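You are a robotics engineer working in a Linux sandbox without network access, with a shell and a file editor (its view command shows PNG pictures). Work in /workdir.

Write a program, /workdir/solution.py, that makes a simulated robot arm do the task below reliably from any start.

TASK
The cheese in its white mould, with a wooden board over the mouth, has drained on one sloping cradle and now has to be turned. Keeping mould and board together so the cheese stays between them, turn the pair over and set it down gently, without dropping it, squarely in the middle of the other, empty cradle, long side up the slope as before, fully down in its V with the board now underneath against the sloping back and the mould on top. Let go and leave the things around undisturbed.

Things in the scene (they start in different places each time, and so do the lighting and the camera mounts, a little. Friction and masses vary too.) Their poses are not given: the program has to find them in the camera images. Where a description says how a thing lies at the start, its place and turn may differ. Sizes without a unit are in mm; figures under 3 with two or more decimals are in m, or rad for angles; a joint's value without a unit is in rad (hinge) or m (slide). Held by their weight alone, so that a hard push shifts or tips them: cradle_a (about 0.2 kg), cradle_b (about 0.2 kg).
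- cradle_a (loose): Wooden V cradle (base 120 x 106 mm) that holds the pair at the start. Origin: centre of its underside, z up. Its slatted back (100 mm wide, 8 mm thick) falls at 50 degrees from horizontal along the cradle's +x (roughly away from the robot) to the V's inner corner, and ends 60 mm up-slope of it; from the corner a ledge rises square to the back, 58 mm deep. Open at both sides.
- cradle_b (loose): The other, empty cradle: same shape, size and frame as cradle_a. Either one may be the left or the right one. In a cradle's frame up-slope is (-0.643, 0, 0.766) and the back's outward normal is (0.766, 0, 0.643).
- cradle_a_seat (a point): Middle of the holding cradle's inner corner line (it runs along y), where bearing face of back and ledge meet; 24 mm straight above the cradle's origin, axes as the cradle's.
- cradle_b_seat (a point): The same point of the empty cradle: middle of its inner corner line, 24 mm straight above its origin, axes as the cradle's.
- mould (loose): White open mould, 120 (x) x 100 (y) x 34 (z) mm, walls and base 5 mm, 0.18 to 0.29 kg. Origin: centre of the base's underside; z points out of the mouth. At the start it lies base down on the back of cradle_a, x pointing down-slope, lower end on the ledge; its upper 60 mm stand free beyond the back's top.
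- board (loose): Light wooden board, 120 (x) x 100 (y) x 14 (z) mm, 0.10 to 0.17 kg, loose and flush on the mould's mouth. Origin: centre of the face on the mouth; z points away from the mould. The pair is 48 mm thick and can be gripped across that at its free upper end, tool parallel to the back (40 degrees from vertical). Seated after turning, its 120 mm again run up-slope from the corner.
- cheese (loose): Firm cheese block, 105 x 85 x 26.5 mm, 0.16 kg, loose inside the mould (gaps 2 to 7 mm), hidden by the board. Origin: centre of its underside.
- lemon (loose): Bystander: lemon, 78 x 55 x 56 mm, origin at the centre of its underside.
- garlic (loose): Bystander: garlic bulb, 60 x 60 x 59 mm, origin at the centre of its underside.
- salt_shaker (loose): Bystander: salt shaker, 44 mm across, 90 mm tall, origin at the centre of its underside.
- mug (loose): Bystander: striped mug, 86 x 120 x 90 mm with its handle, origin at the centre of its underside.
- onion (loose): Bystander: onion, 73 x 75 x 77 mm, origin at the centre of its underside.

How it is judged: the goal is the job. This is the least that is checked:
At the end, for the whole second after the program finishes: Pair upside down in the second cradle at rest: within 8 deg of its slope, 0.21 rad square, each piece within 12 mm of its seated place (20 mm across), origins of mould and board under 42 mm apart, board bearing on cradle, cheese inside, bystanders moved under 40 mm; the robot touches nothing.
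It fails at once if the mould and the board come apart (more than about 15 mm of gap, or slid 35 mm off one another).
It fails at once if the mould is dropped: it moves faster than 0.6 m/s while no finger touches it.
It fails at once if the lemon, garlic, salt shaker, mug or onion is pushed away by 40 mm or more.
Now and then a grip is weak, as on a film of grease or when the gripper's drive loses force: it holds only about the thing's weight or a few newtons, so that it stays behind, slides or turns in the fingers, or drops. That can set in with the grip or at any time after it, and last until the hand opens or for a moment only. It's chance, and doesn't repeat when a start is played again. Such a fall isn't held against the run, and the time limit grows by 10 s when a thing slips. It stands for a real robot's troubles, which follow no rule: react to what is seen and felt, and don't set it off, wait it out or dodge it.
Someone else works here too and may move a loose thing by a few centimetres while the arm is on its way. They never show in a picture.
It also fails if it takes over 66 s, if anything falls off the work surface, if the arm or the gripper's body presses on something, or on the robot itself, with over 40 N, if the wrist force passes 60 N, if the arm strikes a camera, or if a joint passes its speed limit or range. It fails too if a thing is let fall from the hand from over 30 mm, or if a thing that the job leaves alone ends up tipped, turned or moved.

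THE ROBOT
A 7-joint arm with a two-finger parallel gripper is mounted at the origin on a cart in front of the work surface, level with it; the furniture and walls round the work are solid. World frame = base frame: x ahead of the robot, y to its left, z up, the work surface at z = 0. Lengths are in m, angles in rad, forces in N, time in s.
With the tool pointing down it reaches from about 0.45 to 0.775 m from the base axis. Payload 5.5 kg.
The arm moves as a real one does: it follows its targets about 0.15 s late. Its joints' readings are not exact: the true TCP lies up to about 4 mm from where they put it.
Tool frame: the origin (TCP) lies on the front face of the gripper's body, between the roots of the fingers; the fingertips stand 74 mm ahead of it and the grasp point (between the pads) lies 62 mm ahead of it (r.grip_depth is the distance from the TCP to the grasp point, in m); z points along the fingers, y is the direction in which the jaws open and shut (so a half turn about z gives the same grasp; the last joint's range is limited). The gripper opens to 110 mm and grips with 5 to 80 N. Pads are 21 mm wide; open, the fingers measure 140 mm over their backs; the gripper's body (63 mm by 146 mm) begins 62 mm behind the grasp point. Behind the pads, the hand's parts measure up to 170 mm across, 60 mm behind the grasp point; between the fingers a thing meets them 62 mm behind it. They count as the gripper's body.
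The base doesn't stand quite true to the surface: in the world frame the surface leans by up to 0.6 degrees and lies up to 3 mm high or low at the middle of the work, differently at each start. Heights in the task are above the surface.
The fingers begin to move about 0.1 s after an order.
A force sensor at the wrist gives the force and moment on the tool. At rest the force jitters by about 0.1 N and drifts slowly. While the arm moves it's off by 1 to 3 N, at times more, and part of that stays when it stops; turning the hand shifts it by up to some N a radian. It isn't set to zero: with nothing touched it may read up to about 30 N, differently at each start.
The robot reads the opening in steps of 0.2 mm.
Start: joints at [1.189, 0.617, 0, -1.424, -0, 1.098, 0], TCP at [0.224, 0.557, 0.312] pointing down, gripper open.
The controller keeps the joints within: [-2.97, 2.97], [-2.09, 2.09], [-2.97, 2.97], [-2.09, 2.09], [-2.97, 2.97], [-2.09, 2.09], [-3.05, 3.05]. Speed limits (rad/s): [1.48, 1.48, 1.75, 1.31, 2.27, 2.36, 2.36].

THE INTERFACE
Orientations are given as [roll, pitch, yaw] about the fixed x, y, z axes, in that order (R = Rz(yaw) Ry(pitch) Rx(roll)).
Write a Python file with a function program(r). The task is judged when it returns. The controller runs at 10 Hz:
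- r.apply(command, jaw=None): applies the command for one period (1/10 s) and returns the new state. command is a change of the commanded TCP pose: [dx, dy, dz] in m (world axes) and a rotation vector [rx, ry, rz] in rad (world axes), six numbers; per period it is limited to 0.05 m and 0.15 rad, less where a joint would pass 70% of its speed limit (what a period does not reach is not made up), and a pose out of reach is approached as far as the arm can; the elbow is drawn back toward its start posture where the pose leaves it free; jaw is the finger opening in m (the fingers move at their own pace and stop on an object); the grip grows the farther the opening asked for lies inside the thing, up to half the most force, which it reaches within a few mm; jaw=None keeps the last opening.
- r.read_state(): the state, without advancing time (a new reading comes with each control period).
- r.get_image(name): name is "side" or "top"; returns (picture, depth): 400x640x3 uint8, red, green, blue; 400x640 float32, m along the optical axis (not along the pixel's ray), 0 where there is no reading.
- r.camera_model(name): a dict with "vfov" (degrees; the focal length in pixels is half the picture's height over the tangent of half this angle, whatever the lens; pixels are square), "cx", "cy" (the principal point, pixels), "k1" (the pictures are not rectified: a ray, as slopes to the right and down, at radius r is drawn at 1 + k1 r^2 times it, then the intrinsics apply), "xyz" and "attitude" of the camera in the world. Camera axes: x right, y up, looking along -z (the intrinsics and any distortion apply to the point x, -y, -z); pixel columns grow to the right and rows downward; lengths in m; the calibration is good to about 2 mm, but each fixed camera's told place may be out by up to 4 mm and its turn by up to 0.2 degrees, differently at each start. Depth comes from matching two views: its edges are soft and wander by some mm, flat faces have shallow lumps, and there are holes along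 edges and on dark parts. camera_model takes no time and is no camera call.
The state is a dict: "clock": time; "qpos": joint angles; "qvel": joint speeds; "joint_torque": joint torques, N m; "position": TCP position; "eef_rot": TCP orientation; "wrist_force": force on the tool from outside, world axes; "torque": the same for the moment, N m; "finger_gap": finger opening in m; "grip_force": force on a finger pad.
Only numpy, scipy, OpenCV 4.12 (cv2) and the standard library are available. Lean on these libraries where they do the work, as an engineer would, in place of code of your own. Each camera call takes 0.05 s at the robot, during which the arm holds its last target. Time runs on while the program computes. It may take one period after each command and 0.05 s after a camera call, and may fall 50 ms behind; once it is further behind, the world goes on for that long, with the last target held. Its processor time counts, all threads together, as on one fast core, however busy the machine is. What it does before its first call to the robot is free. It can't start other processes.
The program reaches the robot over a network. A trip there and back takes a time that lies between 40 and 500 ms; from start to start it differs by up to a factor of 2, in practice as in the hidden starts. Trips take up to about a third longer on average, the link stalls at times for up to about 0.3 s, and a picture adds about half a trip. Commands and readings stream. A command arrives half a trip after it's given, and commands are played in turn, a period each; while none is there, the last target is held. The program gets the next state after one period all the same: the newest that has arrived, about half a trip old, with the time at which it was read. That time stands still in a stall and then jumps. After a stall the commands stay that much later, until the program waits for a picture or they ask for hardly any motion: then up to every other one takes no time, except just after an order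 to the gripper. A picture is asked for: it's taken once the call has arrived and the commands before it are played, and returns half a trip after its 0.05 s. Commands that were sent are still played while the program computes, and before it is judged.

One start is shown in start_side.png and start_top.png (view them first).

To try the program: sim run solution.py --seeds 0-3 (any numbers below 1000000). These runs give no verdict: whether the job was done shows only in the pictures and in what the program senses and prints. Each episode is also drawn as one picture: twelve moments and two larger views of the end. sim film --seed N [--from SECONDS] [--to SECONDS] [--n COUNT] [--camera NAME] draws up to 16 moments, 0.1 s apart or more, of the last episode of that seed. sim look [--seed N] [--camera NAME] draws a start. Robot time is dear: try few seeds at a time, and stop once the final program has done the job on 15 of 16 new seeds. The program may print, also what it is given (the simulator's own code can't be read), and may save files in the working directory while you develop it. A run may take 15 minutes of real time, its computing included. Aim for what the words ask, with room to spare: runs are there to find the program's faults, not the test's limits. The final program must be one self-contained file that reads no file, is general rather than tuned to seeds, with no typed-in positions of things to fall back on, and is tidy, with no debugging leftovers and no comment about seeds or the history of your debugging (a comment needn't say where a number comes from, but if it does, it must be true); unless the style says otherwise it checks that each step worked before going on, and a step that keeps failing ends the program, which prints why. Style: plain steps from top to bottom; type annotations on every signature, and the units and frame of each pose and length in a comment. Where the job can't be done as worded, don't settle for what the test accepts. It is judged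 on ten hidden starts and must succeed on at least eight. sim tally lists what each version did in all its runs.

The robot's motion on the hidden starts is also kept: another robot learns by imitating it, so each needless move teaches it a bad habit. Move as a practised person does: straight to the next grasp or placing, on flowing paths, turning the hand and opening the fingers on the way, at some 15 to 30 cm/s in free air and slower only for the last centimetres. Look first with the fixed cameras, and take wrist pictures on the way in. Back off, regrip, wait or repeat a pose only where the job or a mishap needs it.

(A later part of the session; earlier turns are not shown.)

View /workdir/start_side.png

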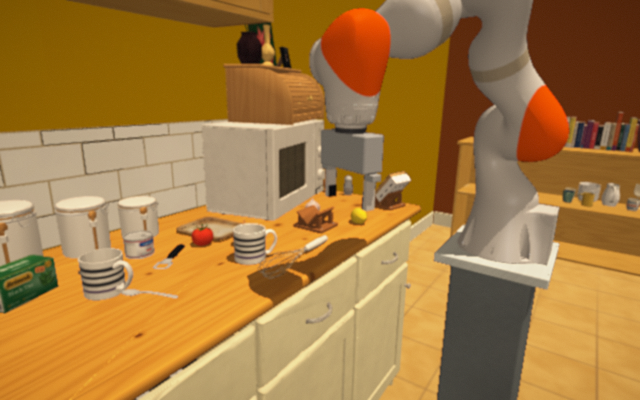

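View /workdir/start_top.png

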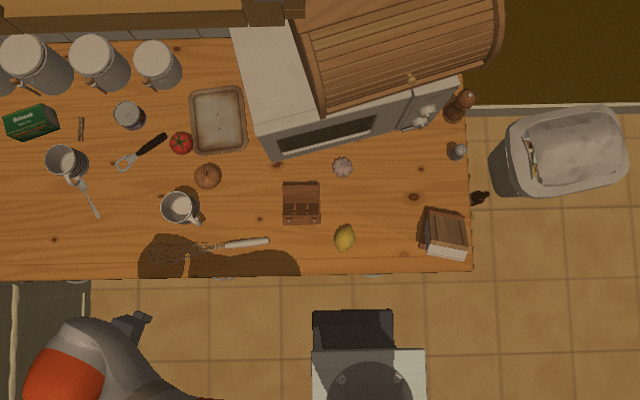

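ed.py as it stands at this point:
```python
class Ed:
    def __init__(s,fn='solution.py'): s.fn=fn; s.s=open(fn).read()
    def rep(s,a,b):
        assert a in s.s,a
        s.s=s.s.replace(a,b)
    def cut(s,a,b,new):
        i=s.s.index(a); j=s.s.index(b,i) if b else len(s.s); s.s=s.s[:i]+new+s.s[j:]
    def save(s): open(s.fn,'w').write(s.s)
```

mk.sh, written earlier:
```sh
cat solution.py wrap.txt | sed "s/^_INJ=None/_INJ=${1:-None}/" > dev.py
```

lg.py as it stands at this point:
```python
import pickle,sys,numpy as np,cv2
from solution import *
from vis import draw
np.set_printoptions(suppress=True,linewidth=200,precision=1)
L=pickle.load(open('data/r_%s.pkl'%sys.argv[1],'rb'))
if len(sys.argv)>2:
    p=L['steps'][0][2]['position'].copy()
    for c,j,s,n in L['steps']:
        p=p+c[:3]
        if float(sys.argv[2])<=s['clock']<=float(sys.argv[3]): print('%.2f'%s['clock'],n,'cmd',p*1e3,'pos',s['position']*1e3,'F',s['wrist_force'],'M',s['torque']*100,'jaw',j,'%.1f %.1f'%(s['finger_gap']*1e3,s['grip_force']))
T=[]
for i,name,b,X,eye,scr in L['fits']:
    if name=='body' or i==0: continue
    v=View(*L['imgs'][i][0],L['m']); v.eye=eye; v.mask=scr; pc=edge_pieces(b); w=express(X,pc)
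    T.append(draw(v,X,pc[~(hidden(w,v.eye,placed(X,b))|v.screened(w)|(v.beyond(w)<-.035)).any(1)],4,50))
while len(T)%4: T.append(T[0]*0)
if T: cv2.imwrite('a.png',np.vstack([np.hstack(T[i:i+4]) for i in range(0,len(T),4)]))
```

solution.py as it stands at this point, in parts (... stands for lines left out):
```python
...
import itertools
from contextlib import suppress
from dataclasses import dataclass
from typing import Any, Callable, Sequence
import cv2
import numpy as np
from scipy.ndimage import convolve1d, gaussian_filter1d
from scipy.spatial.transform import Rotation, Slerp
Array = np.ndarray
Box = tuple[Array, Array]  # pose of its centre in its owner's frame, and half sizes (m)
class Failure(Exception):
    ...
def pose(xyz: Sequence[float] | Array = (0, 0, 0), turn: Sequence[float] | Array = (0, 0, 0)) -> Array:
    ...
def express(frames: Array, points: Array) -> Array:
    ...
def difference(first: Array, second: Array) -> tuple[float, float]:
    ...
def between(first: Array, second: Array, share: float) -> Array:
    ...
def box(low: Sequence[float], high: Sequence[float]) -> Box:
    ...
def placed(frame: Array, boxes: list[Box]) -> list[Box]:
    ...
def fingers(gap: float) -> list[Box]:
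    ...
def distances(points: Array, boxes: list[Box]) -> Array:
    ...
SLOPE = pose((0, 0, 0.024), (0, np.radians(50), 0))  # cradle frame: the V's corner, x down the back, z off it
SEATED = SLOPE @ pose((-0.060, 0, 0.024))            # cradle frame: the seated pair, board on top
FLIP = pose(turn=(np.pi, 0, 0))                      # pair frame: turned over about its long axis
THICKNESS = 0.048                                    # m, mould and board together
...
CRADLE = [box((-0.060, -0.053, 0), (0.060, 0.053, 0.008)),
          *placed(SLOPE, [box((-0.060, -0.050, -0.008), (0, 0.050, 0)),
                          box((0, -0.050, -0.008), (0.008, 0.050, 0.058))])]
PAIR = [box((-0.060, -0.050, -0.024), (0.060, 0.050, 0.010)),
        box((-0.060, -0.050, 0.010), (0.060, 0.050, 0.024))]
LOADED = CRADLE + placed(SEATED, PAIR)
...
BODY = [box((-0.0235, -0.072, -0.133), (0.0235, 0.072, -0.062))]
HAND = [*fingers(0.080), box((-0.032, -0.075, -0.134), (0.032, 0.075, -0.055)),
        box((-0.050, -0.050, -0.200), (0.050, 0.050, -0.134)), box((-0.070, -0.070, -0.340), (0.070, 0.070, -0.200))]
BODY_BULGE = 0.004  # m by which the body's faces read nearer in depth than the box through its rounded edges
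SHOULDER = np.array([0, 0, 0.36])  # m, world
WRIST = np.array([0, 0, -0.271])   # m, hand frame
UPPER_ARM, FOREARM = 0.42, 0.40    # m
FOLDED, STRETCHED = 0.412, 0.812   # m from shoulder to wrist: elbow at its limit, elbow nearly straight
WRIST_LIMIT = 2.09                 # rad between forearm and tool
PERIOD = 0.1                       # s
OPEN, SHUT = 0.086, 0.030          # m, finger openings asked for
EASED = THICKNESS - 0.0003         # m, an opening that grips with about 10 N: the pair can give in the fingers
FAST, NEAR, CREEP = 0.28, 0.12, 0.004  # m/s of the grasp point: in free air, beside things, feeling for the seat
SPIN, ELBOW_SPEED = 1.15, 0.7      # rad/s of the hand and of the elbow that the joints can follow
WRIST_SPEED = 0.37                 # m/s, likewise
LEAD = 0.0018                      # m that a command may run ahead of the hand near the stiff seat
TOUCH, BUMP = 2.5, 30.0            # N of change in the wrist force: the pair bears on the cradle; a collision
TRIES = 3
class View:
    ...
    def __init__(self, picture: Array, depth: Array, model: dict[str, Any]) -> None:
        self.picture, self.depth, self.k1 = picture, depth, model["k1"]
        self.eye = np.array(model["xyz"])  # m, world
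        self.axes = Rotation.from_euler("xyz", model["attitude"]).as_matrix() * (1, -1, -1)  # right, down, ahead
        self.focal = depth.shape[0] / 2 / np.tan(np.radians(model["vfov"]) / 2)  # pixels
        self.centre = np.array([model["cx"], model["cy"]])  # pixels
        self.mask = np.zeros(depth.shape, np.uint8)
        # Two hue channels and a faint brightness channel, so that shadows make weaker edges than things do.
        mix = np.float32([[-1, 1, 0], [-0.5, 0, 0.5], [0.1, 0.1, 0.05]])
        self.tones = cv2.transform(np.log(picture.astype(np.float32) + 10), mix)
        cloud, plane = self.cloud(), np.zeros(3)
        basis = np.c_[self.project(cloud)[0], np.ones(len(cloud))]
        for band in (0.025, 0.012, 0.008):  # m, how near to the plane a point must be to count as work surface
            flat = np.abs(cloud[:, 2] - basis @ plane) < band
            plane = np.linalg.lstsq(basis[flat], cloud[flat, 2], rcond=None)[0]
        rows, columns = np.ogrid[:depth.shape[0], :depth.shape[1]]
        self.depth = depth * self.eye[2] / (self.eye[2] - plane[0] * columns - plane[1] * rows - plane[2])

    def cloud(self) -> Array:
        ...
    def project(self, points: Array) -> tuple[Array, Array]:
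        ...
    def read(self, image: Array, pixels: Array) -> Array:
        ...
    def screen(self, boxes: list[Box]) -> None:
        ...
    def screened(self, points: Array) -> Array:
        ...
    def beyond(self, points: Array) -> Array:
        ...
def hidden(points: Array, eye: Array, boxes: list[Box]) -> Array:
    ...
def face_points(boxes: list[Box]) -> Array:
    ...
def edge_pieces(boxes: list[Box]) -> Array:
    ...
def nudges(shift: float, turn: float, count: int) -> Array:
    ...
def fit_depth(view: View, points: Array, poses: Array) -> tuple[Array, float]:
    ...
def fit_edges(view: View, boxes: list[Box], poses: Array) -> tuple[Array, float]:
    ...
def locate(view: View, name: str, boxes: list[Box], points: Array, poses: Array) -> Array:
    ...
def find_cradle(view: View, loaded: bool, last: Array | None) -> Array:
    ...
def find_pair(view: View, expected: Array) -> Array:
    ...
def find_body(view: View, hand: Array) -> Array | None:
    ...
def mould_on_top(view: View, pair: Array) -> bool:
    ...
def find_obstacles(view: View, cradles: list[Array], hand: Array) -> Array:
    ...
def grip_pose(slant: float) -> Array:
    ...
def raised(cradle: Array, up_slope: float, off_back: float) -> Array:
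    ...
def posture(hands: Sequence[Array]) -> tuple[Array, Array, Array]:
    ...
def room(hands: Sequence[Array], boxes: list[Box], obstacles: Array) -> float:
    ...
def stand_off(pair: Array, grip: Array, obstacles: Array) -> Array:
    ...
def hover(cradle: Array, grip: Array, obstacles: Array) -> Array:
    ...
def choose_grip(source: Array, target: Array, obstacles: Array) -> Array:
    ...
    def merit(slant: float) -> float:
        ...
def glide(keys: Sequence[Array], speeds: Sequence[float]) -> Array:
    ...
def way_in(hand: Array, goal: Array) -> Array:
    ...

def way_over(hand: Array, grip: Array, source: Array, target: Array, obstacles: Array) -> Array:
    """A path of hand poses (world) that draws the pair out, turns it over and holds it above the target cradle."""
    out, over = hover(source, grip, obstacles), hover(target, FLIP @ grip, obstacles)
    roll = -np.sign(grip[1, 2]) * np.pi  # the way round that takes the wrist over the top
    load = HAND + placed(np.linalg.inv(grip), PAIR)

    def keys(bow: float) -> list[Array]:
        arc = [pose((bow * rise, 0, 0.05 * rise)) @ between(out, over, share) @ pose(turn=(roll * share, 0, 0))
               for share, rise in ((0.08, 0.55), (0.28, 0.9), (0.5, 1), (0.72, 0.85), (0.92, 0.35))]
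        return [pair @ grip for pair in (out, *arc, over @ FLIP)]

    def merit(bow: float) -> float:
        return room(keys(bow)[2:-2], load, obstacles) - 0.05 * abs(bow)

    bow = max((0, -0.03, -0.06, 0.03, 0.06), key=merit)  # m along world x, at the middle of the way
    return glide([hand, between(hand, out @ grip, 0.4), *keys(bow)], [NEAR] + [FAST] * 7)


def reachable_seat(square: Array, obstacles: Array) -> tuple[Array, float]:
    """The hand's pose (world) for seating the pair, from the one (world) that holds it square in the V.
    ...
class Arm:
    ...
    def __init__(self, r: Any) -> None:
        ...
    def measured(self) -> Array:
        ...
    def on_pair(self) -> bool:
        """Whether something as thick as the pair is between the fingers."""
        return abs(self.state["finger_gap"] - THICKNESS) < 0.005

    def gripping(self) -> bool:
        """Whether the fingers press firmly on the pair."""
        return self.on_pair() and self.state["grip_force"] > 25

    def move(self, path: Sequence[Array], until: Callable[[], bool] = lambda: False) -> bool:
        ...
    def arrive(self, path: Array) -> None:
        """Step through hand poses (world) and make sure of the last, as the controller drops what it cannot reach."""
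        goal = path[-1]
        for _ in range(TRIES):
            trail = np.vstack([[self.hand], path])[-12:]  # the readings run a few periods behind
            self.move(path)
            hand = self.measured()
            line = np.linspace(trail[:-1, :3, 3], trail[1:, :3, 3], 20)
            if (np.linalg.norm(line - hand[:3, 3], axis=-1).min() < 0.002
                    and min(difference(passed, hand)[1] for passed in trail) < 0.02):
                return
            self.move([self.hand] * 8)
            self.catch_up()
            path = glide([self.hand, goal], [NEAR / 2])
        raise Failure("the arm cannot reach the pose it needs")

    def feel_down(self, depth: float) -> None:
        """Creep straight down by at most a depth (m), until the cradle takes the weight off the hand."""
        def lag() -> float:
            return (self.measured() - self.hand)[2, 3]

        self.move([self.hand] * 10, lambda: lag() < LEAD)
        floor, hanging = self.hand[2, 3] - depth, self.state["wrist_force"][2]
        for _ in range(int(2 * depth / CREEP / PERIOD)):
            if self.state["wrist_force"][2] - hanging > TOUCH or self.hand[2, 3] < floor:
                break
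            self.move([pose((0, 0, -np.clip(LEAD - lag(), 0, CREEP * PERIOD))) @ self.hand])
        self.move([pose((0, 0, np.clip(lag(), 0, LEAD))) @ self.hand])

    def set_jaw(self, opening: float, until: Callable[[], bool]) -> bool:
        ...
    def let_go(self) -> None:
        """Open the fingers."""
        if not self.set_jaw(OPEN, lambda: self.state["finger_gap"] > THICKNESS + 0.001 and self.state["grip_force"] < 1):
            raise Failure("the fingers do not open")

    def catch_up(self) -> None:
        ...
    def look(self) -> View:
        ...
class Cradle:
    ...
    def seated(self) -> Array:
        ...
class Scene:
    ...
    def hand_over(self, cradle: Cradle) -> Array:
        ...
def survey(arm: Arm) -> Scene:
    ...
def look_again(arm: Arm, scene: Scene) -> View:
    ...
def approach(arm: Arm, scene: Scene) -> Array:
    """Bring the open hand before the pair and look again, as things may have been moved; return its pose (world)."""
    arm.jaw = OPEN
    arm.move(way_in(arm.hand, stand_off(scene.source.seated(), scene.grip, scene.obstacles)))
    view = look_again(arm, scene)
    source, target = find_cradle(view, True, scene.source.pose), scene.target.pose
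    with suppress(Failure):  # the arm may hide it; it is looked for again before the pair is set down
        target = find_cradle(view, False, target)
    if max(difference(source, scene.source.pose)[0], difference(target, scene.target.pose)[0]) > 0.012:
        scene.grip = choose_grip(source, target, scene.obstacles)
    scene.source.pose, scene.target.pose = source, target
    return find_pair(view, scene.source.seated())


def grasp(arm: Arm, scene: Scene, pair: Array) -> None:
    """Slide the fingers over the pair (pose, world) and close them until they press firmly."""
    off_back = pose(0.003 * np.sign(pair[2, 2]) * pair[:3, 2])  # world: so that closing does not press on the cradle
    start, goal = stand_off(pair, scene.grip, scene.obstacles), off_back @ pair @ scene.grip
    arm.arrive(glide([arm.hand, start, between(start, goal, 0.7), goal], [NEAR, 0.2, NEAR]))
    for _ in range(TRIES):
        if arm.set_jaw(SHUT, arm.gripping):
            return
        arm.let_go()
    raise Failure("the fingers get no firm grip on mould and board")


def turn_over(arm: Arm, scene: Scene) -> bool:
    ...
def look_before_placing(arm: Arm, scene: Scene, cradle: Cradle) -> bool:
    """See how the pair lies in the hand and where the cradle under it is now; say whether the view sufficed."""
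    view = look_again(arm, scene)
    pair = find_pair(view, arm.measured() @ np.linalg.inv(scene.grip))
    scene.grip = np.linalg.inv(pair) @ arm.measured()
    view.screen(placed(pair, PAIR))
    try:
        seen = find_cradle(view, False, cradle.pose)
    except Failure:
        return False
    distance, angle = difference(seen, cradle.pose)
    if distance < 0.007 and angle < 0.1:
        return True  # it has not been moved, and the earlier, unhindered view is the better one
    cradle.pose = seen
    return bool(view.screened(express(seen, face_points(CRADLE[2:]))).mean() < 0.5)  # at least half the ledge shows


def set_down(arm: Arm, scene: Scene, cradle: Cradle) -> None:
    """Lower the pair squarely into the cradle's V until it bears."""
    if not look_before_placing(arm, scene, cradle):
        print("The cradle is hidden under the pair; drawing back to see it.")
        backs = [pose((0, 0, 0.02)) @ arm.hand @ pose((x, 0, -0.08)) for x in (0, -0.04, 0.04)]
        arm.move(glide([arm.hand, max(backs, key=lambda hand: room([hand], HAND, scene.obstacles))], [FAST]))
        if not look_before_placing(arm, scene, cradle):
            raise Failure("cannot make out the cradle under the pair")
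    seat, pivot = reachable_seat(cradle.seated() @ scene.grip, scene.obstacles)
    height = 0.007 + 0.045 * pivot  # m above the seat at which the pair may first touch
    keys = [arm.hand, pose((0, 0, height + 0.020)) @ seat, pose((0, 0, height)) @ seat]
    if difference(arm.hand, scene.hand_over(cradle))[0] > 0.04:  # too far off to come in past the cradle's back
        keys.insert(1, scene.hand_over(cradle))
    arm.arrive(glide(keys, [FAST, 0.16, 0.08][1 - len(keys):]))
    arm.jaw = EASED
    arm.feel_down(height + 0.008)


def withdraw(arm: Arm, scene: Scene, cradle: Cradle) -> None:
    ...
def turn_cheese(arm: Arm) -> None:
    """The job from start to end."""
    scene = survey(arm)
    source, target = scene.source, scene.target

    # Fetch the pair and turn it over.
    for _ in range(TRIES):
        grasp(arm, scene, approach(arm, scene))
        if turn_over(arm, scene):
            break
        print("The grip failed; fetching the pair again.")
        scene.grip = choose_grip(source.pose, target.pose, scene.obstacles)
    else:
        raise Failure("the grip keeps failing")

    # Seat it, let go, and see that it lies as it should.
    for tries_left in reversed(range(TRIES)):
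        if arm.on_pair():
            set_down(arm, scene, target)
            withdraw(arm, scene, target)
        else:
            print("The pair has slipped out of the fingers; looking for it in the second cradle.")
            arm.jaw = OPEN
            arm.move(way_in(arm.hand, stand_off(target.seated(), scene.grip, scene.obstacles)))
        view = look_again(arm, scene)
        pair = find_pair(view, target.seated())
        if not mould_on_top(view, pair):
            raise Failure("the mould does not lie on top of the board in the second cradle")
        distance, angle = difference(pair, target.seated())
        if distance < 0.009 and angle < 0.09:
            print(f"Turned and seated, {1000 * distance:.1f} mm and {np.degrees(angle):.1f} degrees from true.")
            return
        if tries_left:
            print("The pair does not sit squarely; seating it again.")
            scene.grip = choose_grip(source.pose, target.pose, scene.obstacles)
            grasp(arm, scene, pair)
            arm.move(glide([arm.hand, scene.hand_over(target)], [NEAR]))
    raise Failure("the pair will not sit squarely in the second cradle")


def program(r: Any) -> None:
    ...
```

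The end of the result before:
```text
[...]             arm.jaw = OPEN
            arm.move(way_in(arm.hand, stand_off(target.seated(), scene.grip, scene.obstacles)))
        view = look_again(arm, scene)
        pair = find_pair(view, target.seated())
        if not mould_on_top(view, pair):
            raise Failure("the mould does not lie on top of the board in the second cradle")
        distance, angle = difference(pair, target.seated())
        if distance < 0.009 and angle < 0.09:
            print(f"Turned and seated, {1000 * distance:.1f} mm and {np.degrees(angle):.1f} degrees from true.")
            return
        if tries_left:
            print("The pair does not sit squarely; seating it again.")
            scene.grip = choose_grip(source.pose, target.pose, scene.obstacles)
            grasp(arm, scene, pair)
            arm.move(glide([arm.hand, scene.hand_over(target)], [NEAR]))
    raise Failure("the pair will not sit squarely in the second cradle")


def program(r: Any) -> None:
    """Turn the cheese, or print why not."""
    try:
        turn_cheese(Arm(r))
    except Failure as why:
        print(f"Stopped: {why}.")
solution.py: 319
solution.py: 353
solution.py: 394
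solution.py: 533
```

```bash
cd /workdir; python3 - <<'E'
from ed import Ed
e=Ed()
e.rep(".mean() < 0.5)  # at least half the ledge shows",".mean() < 0.7)  # enough of the ledge shows")
e.rep('''depth: float) -> None:
        """Creep straight down by at most a depth (m), until the cradle takes the weight off the hand."""
        def lag() -> float:
''','''depth: float, force: float) -> None:
        """Creep straight down by at most a depth (m), until the upward force on the hand has grown by so much (N)."""
        def lag() -> float:
            """How far (m) the hand is read to be above its command."""
''')
e.rep("hanging > TOUCH or","hanging > force or")
e.rep("    arm.feel_down(height + 0.008)\n","    if pivot:\n        arm.feel_down(height - FEEL, PIVOT_PUSH)\n    arm.feel_down(2 * FEEL, TOUCH)\n")
e.rep("height = 0.007 + 0.045 * pivot  # m above the seat at which the pair may first touch","height = FEEL + 0.045 * pivot  # m above the seat at which the pair, or a low corner of it, may first touch")
e.cut("LEAD = ","TRIES","""FEEL = 0.007                       # m by which the seat may lie higher or lower than the camera says
LEAD = 0.0018                      # m that a command may run ahead of the hand near the stiff seat
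TOUCH = 2.5                        # N of change in the wrist force: the pair bears on the cradle
PIVOT_PUSH = 12.0                  # N, likewise: the most that is spent on squaring the pair in the eased grip
BUMP = 30.0                        # N, likewise: a collision
""")
e.rep("""        if not self.set_jaw(OPEN, lambda: self.state["finger_gap"] > THICKNESS + 0.001 and self.state["grip_force"] < 1):""","""        if not self.set_jaw(OPEN, lambda: self.state["finger_gap"] > THICKNESS + 0.001):""")
e.rep("self.picture, self.depth, self.k1 = picture, depth,","self.depth, self.k1 = depth,")
e.rep("np.zeros(depth.shape, np.uint8)","np.zeros(depth.shape, np.uint8)  # 1 where the picture is disregarded")
e.rep("        cloud, plane = self.cloud()","\n        # The depth's scale and tilt are off: fit the surface's height (m) over the picture, and take it out.\n        cloud, plane = self.cloud()")
e.rep("        # Two hue","\n        # Two hue")
e.save()
E
sed -i 's/v.eye=eye; v.mask=scr;/v.eye=eye; v.mask=scr; v.picture=L["imgs"][i][0][0];/' lg.py
sed -n 272,430p solution.py
```

```text
    return poses[best], float(contrast[rows, columns[best]] @ weights / max(weights.sum(), 6))


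def locate(view: View, name: str, boxes: list[Box], points: Array, poses: Array) -> Array:
    """A thing's pose (world): the best of the poses by depth, refined in its own x-y plane by its edges."""
    best, _ = fit_depth(view, points, poses)
    best, misfit = fit_depth(view, points, best @ nudges(0.009, 0.15, 7))
    for grid in (nudges(0.014, 0.16, 13), nudges(0.010, 0.10, 13), nudges(0.002, 0.024, 9)):
        best, sharpness = fit_edges(view, boxes, best @ grid)
    if misfit > 0.66 or sharpness < 1.35:
        raise Failure(f"cannot make out {name} (depth misfit {misfit:.2f}, edge sharpness {sharpness:.2f})")
    return best


def find_cradle(view: View, loaded: bool, last: Array | None) -> Array:
    """The pose (world) of the loaded or the empty cradle: near its last pose (world), or else anywhere."""
    boxes = LOADED if loaded else CRADLE
    tops = face_points(boxes)
    tops = tops[~hidden(tops, np.array([0, 0, 10.0]), boxes) & (tops[:, 2] > 0.012) & (np.abs(tops[:, 1]) < 0.049)]
    if last is None:
        cloud = view.cloud()
        middle = 0.099 if loaded else 0.033  # m, height of the surface seen over the cradle's origin
        spots = np.unique(np.round(cloud[np.abs(cloud[:, 2] - middle) < 0.012] * (1, 1, 0), 2), axis=0)
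        yaws = pose(turn=np.outer(np.linspace(-1.2, 1.2, 13), (0, 0, 1)))
        poses = (pose(spots)[:, None] @ yaws).reshape(-1, 4, 4)
    else:
        poses = last @ nudges(0.066, 0.36, 13)
    name = "the cradle with the cheese" if loaded else "the empty cradle"
    return locate(view, name, boxes, tops, poses)


def find_pair(view: View, expected: Array) -> Array:
    """The pair's pose (world), which may have slid or turned in its own plane from the expected one (world)."""
    points = face_points(PAIR)
    points = points[~hidden(express(expected, points), view.eye, placed(expected, PAIR))]
    return locate(view, "the mould and board", PAIR, points, expected @ nudges(0.042, 0.9, 13))


def find_body(view: View, hand: Array) -> Array | None:
    """Where (m, world) the camera puts the hand that the arm puts at a pose (world); None if its body is hidden."""
    seen, _ = fit_edges(view, BODY, nudges(0.012, 0, 13) @ hand)
    seen, sharpness = fit_edges(view, BODY, nudges(0.002, 0, 9) @ seen)
    points = express(seen, face_points(BODY))
    beyond = view.beyond(points[~hidden(points, view.eye, placed(seen, BODY))])
    beyond = beyond[np.abs(beyond) < 0.02]
    if sharpness < 2 or len(beyond) < 30:
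        return None
    ray = (seen[:3, 3] - view.eye) / np.linalg.norm(seen[:3, 3] - view.eye)
    return seen[:3, 3] + ray * 0.75 * (np.median(beyond) + BODY_BULGE)  # depth is lumpy: trust three quarters of it


def mould_on_top(view: View, pair: Array) -> bool:
    """Whether, on the upper end face of the turned pair (pose, world), the top strip is the whiter one."""
    strips = np.array([[(-0.060, y, z) for y in np.linspace(-0.04, 0.04, 17)] for z in (-0.015, 0.017)])  # m, pair frame
    top, bottom = np.median(view.read(view.tones, view.project(express(pair, strips))[0])[..., 1], axis=1)
    return bool(top > bottom)


def find_obstacles(view: View, cradles: list[Array], hand: Array) -> Array:
    """Points (m, world) on all that stands on the work surface except the cradles and the hand (poses, world)."""
    cloud = view.cloud()
    points = np.unique(np.round(cloud[(cloud[:, 2] > 0.02) & (cloud[:, 2] < 0.35)] / 0.01), axis=0) * 0.01
    own = [part for cradle in cradles for part in placed(cradle, LOADED)]
    blurred = [(centre, half + 0.015) for centre, half in own]  # their soft depth edges trail along the rays
    return points[~hidden(points, view.eye, blurred) & (distances(points, placed(hand, HAND)) > 0.08)]


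# ---------------------------------------------------------------- planning

def grip_pose(slant: float) -> Array:
    """The hand (pair frame) gripping the upper end, with the wrist swung by slant towards the pair's +y."""
    axes = np.eye(4)
    axes[:3, :3] = np.sign(slant) * np.array([[0, 0, 0], [-1, 0, 0], [0, -1, 0]]) + [[0, 0, 1], [0, 0, 0], [0, 0, 0]]
    return pose((-0.028, 0.008 * np.sin(slant), 0), (0, 0, -slant)) @ axes


def raised(cradle: Array, up_slope: float, off_back: float) -> Array:
    """The pair's pose (world), board on top, moved from its seat in the cradle (world) by two lengths (m)."""
    return cradle @ SEATED @ pose((-up_slope, 0, off_back))


def posture(hands: Sequence[Array]) -> tuple[Array, Array, Array]:
    """Shoulder-to-wrist distances (m), and bends (rad) of the raised elbow and the wrist, at hand poses (world)."""
    hands = np.array(hands)
    wrists = express(hands, WRIST[None])[:, 0] - SHOULDER
    spans = np.linalg.norm(wrists, axis=1)
    elbows = np.arccos(((spans ** 2 - UPPER_ARM ** 2 - FOREARM ** 2) / (2 * UPPER_ARM * FOREARM)).clip(-1, 1))
    pitch = np.arcsin(wrists[:, 2] / spans) - np.arctan2(UPPER_ARM * np.sin(elbows), FOREARM + UPPER_ARM * np.cos(elbows))
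    heading = np.arctan2(wrists[:, 1], wrists[:, 0])
    forearms = np.c_[np.cos(pitch) * np.cos(heading), np.cos(pitch) * np.sin(heading), np.sin(pitch)]
    return spans, elbows, np.arccos((forearms * hands[:, :3, 2]).sum(1).clip(-1, 1))


def room(hands: Sequence[Array], boxes: list[Box], obstacles: Array) -> float:
    """The least margin (m) at the hand poses (world): of reach, and from boxes (hand frame) to obstacles (m, world)."""
    spans, _, wrists = posture(hands)
    wrist_margin = 0.2 * (WRIST_LIMIT + 0.02 - wrists.max())  # weighed as a length
    least = min(spans.min() - FOLDED, STRETCHED - spans.max(), wrist_margin, 0.04)
    for hand in hands:
        near = obstacles[np.linalg.norm(obstacles - express(hand, WRIST[None] / 2), axis=1) < 0.28]
        least = distances(near, placed(hand, boxes)).min(initial=least)
    return float(least)


def stand_off(pair: Array, grip: Array, obstacles: Array) -> Array:
    """A hand pose (world) with the fingers just clear of the pair (world), for the grip (pair frame).

    It lies back along the fingers or, where reach or obstacles (m, world) forbid that, more up the slope.
    """
    backs = [share * 0.095 * grip[:3, 2] + (1 - share) * np.array([0.075, 0, 0]) for share in (1, 0.5, 0)]
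    return max((pair @ pose(-back) @ grip for back in backs), key=lambda hand: room([hand], HAND, obstacles))


def hover(cradle: Array, grip: Array, obstacles: Array) -> Array:
    """The pair's pose (world) just clear of the cradle (world), up the slope so that the camera sees the ledge.

    Where reach is short it lies more upright and towards the wrist. The grip is the hand's pose in the
    frame of the pair as it would lie there with the board on top.
    """
    lifts = ((0.070, 0.012, 0), (0.065, 0.018, 0.025), (0.055, 0.030, 0.040), (0.055, 0.030, 0))  # m: up, off, aside
    poses = [raised(cradle, up, off) @ pose((0, -np.sign(grip[1, 2]) * aside, 0)) for up, off, aside in lifts]
    return max(poses, key=lambda pair: min(room([pair @ grip], HAND, obstacles), 0.012))


def choose_grip(source: Array, target: Array, obstacles: Array) -> Array:
    """The grip (pair frame) that leaves the elbow and the hand the most room at both cradles (poses, world)."""
    def merit(slant: float) -> float:
        grip = grip_pose(slant)
        pairs = [raised(source, 0, 0), raised(source, 0.055, 0.03), raised(target, 0.055, 0.03) @ FLIP, raised(target, 0, 0) @ FLIP]
        return room([pair @ grip for pair in pairs], HAND, obstacles) - 0.015 * abs(abs(slant) - np.radians(48))

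    outward = np.sign(source[1, 3] - target[1, 3])
    return grip_pose(max(outward * np.radians(np.arange(21, 79, 3)), key=merit))


def glide(keys: Sequence[Array], speeds: Sequence[float]) -> Array:
    """Hand poses (world), one a period, along the key poses (world) at the legs' speeds (m/s), corners rounded."""
    bends = np.abs(np.diff(posture(keys)[1]))
    times = [0.0]
    for first, second, speed, bend in zip(keys, keys[1:], speeds, bends):
        distance, angle = difference(first, second)
        swing = np.linalg.norm((second - first)[:3, :3] @ WRIST + (second - first)[:3, 3])
        times.append(times[-1] + max(distance / speed, angle / SPIN, swing / WRIST_SPEED, bend / ELBOW_SPEED, 1e-3))
    ticks = np.pad(np.linspace(0, times[-1], int(times[-1] / PERIOD) + 2), 3, mode="edge")
    stack = np.array(keys)
    places = np.column_stack([np.interp(ticks, times, stack[:, axis, 3]) for axis in range(3)])
    axes = Slerp(times, Rotation.from_matrix(stack[:, :3, :3]))(ticks).as_matrix()
    window = np.array([1, 2, 3, 3, 3, 2, 1]) / 15
    places, axes = (convolve1d(values, window, axis=0, mode="nearest") for values in (places, axes))
    return pose(places, Rotation.from_matrix(axes).as_rotvec())[1:]


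def way_in(hand: Array, goal: Array) -> Array:
    """A path of hand poses (world) round the base and over the things, down to the stand-off pose (world)."""
    above = pose((0, 0, 0.06)) @ goal
    keys = [between(hand, above, share) for share in (0.25, 0.5, 0.75)]
    for key in keys:
        wrist = express(key, WRIST[None])[0, :2]
        key[:2, 3] += wrist * max(0, 0.46 / np.linalg.norm(wrist) - 1)
```

```bash
cd /workdir; python3 - <<'E'
from ed import Ed
e=Ed()
e.cut("def grip_pose","def raised",'''def grip_pose(slant: float) -> Array:
    """The hand (pair frame) gripping the upper end, with the wrist swung by slant (rad) towards the pair's +y."""
    point = (-0.028, 0.008 * np.sin(slant), 0)  # m, pair frame: fingertips clear of the back, body clear of the corner
    down_slope = pose(turn=(0, np.pi / 2, 0))
    jaws = pose(turn=(0, 0, -np.sign(slant) * np.pi / 2))  # the way round that keeps the last joint near its middle
    return pose(point, (0, 0, -slant)) @ down_slope @ jaws


''')
e.rep("""    strips = np.array([[(-0.060, y, z) for y in np.linspace(-0.04, 0.04, 17)] for z in (-0.015, 0.017)])  # m, pair frame
""","""    across = np.linspace(-0.04, 0.04, 17)
    strips = np.array([[(-0.060, y, z) for y in across] for z in (-0.015, 0.017)])  # m, pair frame
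""")
e.rep("""    pitch = np.arcsin(wrists[:, 2] / spans) - np.arctan2(UPPER_ARM * np.sin(elbows), FOREARM + UPPER_ARM * np.cos(elbows))
""","""    dip = np.arctan2(UPPER_ARM * np.sin(elbows), FOREARM + UPPER_ARM * np.cos(elbows))
    pitch = np.arcsin(wrists[:, 2] / spans) - dip
""")
e.rep("""        pairs = [raised(source, 0, 0), raised(source, 0.055, 0.03), raised(target, 0.055, 0.03) @ FLIP, raised(target, 0, 0) @ FLIP]
""","""        lifts = ((0, 0), (0.055, 0.030))  # m up the slope and off the back: seated, and just clear
        pairs = [raised(source, *lift) for lift in lifts] + [raised(target, *lift) @ FLIP for lift in lifts]
""")
e.rep("    def merit(slant: float) -> float:\n","    def merit(slant: float) -> float:\n        \"\"\"The room (m) at a slant (rad), less a little for straying from the most comfortable slant.\"\"\"\n")
e.rep("    def keys(bow: float) -> list[Array]:\n","    def keys(bow: float) -> list[Array]:\n        \"\"\"Hand poses (world) on an arc that rises by 0.05 m and bows by so much (m) along world x.\"\"\"\n")
e.rep("    def merit(bow: float) -> float:\n","    def merit(bow: float) -> float:\n        \"\"\"The room (m) along the arc, less a little for the detour (m).\"\"\"\n")
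e.rep("key=merit)  # m along world x, at the middle of the way","key=merit)")
e.rep("for share in (1, 0.5, 0)]\n","for share in (1, 0.5, 0)]  # m, pair\n")
e.rep("""        wrist = express(key, WRIST[None])[0, :2]
        key[:2, 3] += wrist * max(0, 0.46 / np.linalg.norm(wrist) - 1)
        key[2, 3] = max(key[2, 3], 0.23)""","""        wrist = express(key, WRIST[None])[0, :2]
        key[:2, 3] += wrist * max(0, 0.46 / np.linalg.norm(wrist) - 1)  # the wrist stays 0.46 m from the base's axis
        key[2, 3] = max(key[2, 3], 0.23)  # m, world: well above the seated pair""")
e.rep("    above = pose((0, 0, 0.06)) @ goal\n","    above = pose((0, 0, 0.06)) @ goal  # world\n")
e.rep("""    tops = face_points(boxes)
""","""    tops = face_points(boxes)  # m, cradle frame; of them, keep those that face the sky, without the base and the sides
""")
e.rep("""scene.target.pose)[0]) > 0.012:""","""scene.target.pose)[0]) > 0.012:  # m""")
e.rep("    if distance < 0.007 and angle < 0.1:","    if distance < 0.007 and angle < 0.1:  # m, rad")
e.rep("        if distance < 0.009 and angle < 0.09:","        if distance < 0.009 and angle < 0.09:  # m, rad")
e.rep("for x in (0, -0.04, 0.04)]","for x in (0, -0.04, 0.04)]  # world")
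e.rep("pose((0, 0, height)) @ seat]\n","pose((0, 0, height)) @ seat]  # world\n")
e.rep("> 0.04:  # too far off to come in past","> 0.04:  # m: too far off to come straight in past")
e.rep("    arm.arrive(glide(keys, [FAST, 0.16, 0.08][1 - len(keys):]))","    arm.arrive(glide(keys, [FAST] * (len(keys) - 3) + [0.16, 0.08]))  # m/s")
e.rep("""    off_back = pose(0.003 * np.sign(pair[2, 2]) * pair[:3, 2])  # world: so that closing does not press on the cradle
    start, goal = stand_off(pair, scene.grip, scene.obstacles), off_back @ pair @ scene.grip
""","""    off_back = pose(0.003 * np.sign(pair[2, 2]) * pair[:3, 2])  # m, world: so that closing does not press on the cradle
    start, goal = stand_off(pair, scene.grip, scene.obstacles), off_back @ pair @ scene.grip  # world
""")
e.rep("""self.state["grip_force"] > 25""","""self.state["grip_force"] > 25  # N""")
e.rep("""THICKNESS) < 0.005
""","""THICKNESS) < 0.005  # m
""")
e.rep("""            line = np.linspace(trail[:-1, :3, 3], trail[1:, :3, 3], 20)
            if (np.linalg.norm(line - hand[:3, 3], axis=-1).min() < 0.002
                    and min(difference(passed, hand)[1] for passed in trail) < 0.02):
""","""            line = np.linspace(trail[:-1, :3, 3], trail[1:, :3, 3], 20)  # m, world
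            distance = np.linalg.norm(line - hand[:3, 3], axis=-1).min()
            angle = min(difference(passed, hand)[1] for passed in trail)
            if distance < 0.002 and angle < 0.02:  # m, rad
""")
e.rep("""self.state["wrist_force"][2]
        for _""","""self.state["wrist_force"][2]  # m and N along world z
        for _""")
e.save()
E
awk 'length>120{print FILENAME": "FNR}' solution.py; python3 -c "
from solution import *
for s in (.8,-.8):
    a=np.eye(4); a[:3,:3]=np.sign(s)*np.array([[0,0,0],[-1,0,0],[0,-1,0]])+[[0,0,1],[0,0,0],[0,0,0]]
    print(np.allclose(grip_pose(s),pose((-0.028,0.008*np.sin(s),0),(0,0,-s))@a))"
OMP_NUM_THREADS=1 python3 plan_test.py | grep -o ' v [0-9.]*' | sort | tail -2
f(){ sh mk.sh "$1"; echo "== $1"; sim run dev.py --seeds $2 | grep -v -e 't0\.' -e printed; }
f "(1,12,0.0525,True)" 14; f "(18,19,0.04799,True)" 15
```

```text
solution.py: 688
True
True
 v 0.51
 v 0.52
== (1,12,0.0525,True)
seed 14: ran (23.8 s, 0.7 s of it while the program computed)
  peaks (forces smoothed over 0.04 s; joint_speed as a share of its limit): {'wrist_N': 12.7, 'joint_speed': 0.5}
    id 415520
    t4.8 cradle with th [ 6.804e+02 -1.424e+02  3.000e-01] yaw -5.9 d0.27 e2.09 cam [ 0.5 -4.4] 2.80
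    t4.9 empty cradle [5.665e+02 2.036e+02 3.000e-01] yaw 8.3 d0.30 e2.10 cam [ 0.5 -4.4] 2.80
    t5.0 mould and boar [ 659.5 -139.7   86.7] yaw -5.9 d0.26 e2.33 cam [ 0.5 -4.4] 2.80
    The grip failed; fetching the pair again.
    t10.4 cradle with th [ 6.804e+02 -1.427e+02 -1.000e-01] yaw -6.5 d0.29 e2.00 cam [ 0. -4.] 2.70
    t10.4 empty cradle [ 5.656e+02  2.037e+02 -1.000e-01] yaw 8.3 d0.32 e2.08 cam [ 0. -4.] 2.70
    t10.5 mould and boar [ 660.2 -139.9   85.6] yaw -6.2 d0.29 e2.25 cam [ 0. -4.] 2.70
    t16.6 mould and boar [510.2 196.7 146.3] yaw 8.5 d0.46 e3.95 cam [ 2.3 -5.7] 3.00
    t16.7 empty cradle [569.8 200.9   2.8] yaw 9.2 d0.49 e2.37 cam [ 2.3 -5.7] 3.00
    t22.4 mould and boar [545.8 201.2  91.2] yaw 8.5 d0.30 e3.46 cam [ 1.8 -4. ] 2.97
    Turned and seated, 2.4 mm and 0.3 degrees from true.
seed 14 drawn, picture: /workdir/pics/film_50_14.png
1 run
== (18,19,0.04799,True)
seed 15: ran (17.55 s, 0.51 s of it while the program computed)
  peaks (forces smoothed over 0.04 s; joint_speed as a share of its limit): {'wrist_N': 7.55, 'joint_speed': 0.57}
    id 421802
    t3.5 cradle with th [579.3 212.3   1.2] yaw -35.3 d0.32 e2.19 cam [ 1.4 -4.7] 2.68
    t3.5 empty cradle [ 537.8 -226.     1.2] yaw -6.7 d0.38 e2.00 cam [ 1.4 -4.7] 2.68
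    t3.5 mould and boar [562.5 223.7  86.7] yaw -35.8 d0.30 e2.21 cam [ 1.4 -4.7] 2.68
    t10.0 mould and boar [ 481.2 -218.5  148.9] yaw -5.4 d0.44 e2.18 cam [-1.3 -6.3] 2.71
    t10.1 empty cradle [ 533.1 -240.5   -5. ] yaw -6.3 d0.55 e1.70 cam [-1.3 -6.3] 2.71
    t16.1 mould and boar [ 512.8 -240.9   84. ] yaw -6.1 d0.29 e2.20 cam [-1.5 -5.9] 2.70
    Turned and seated, 3.2 mm and 0.4 degrees from true.
seed 15 drawn, picture: /workdir/pics/film_51_15.png
1 run
```

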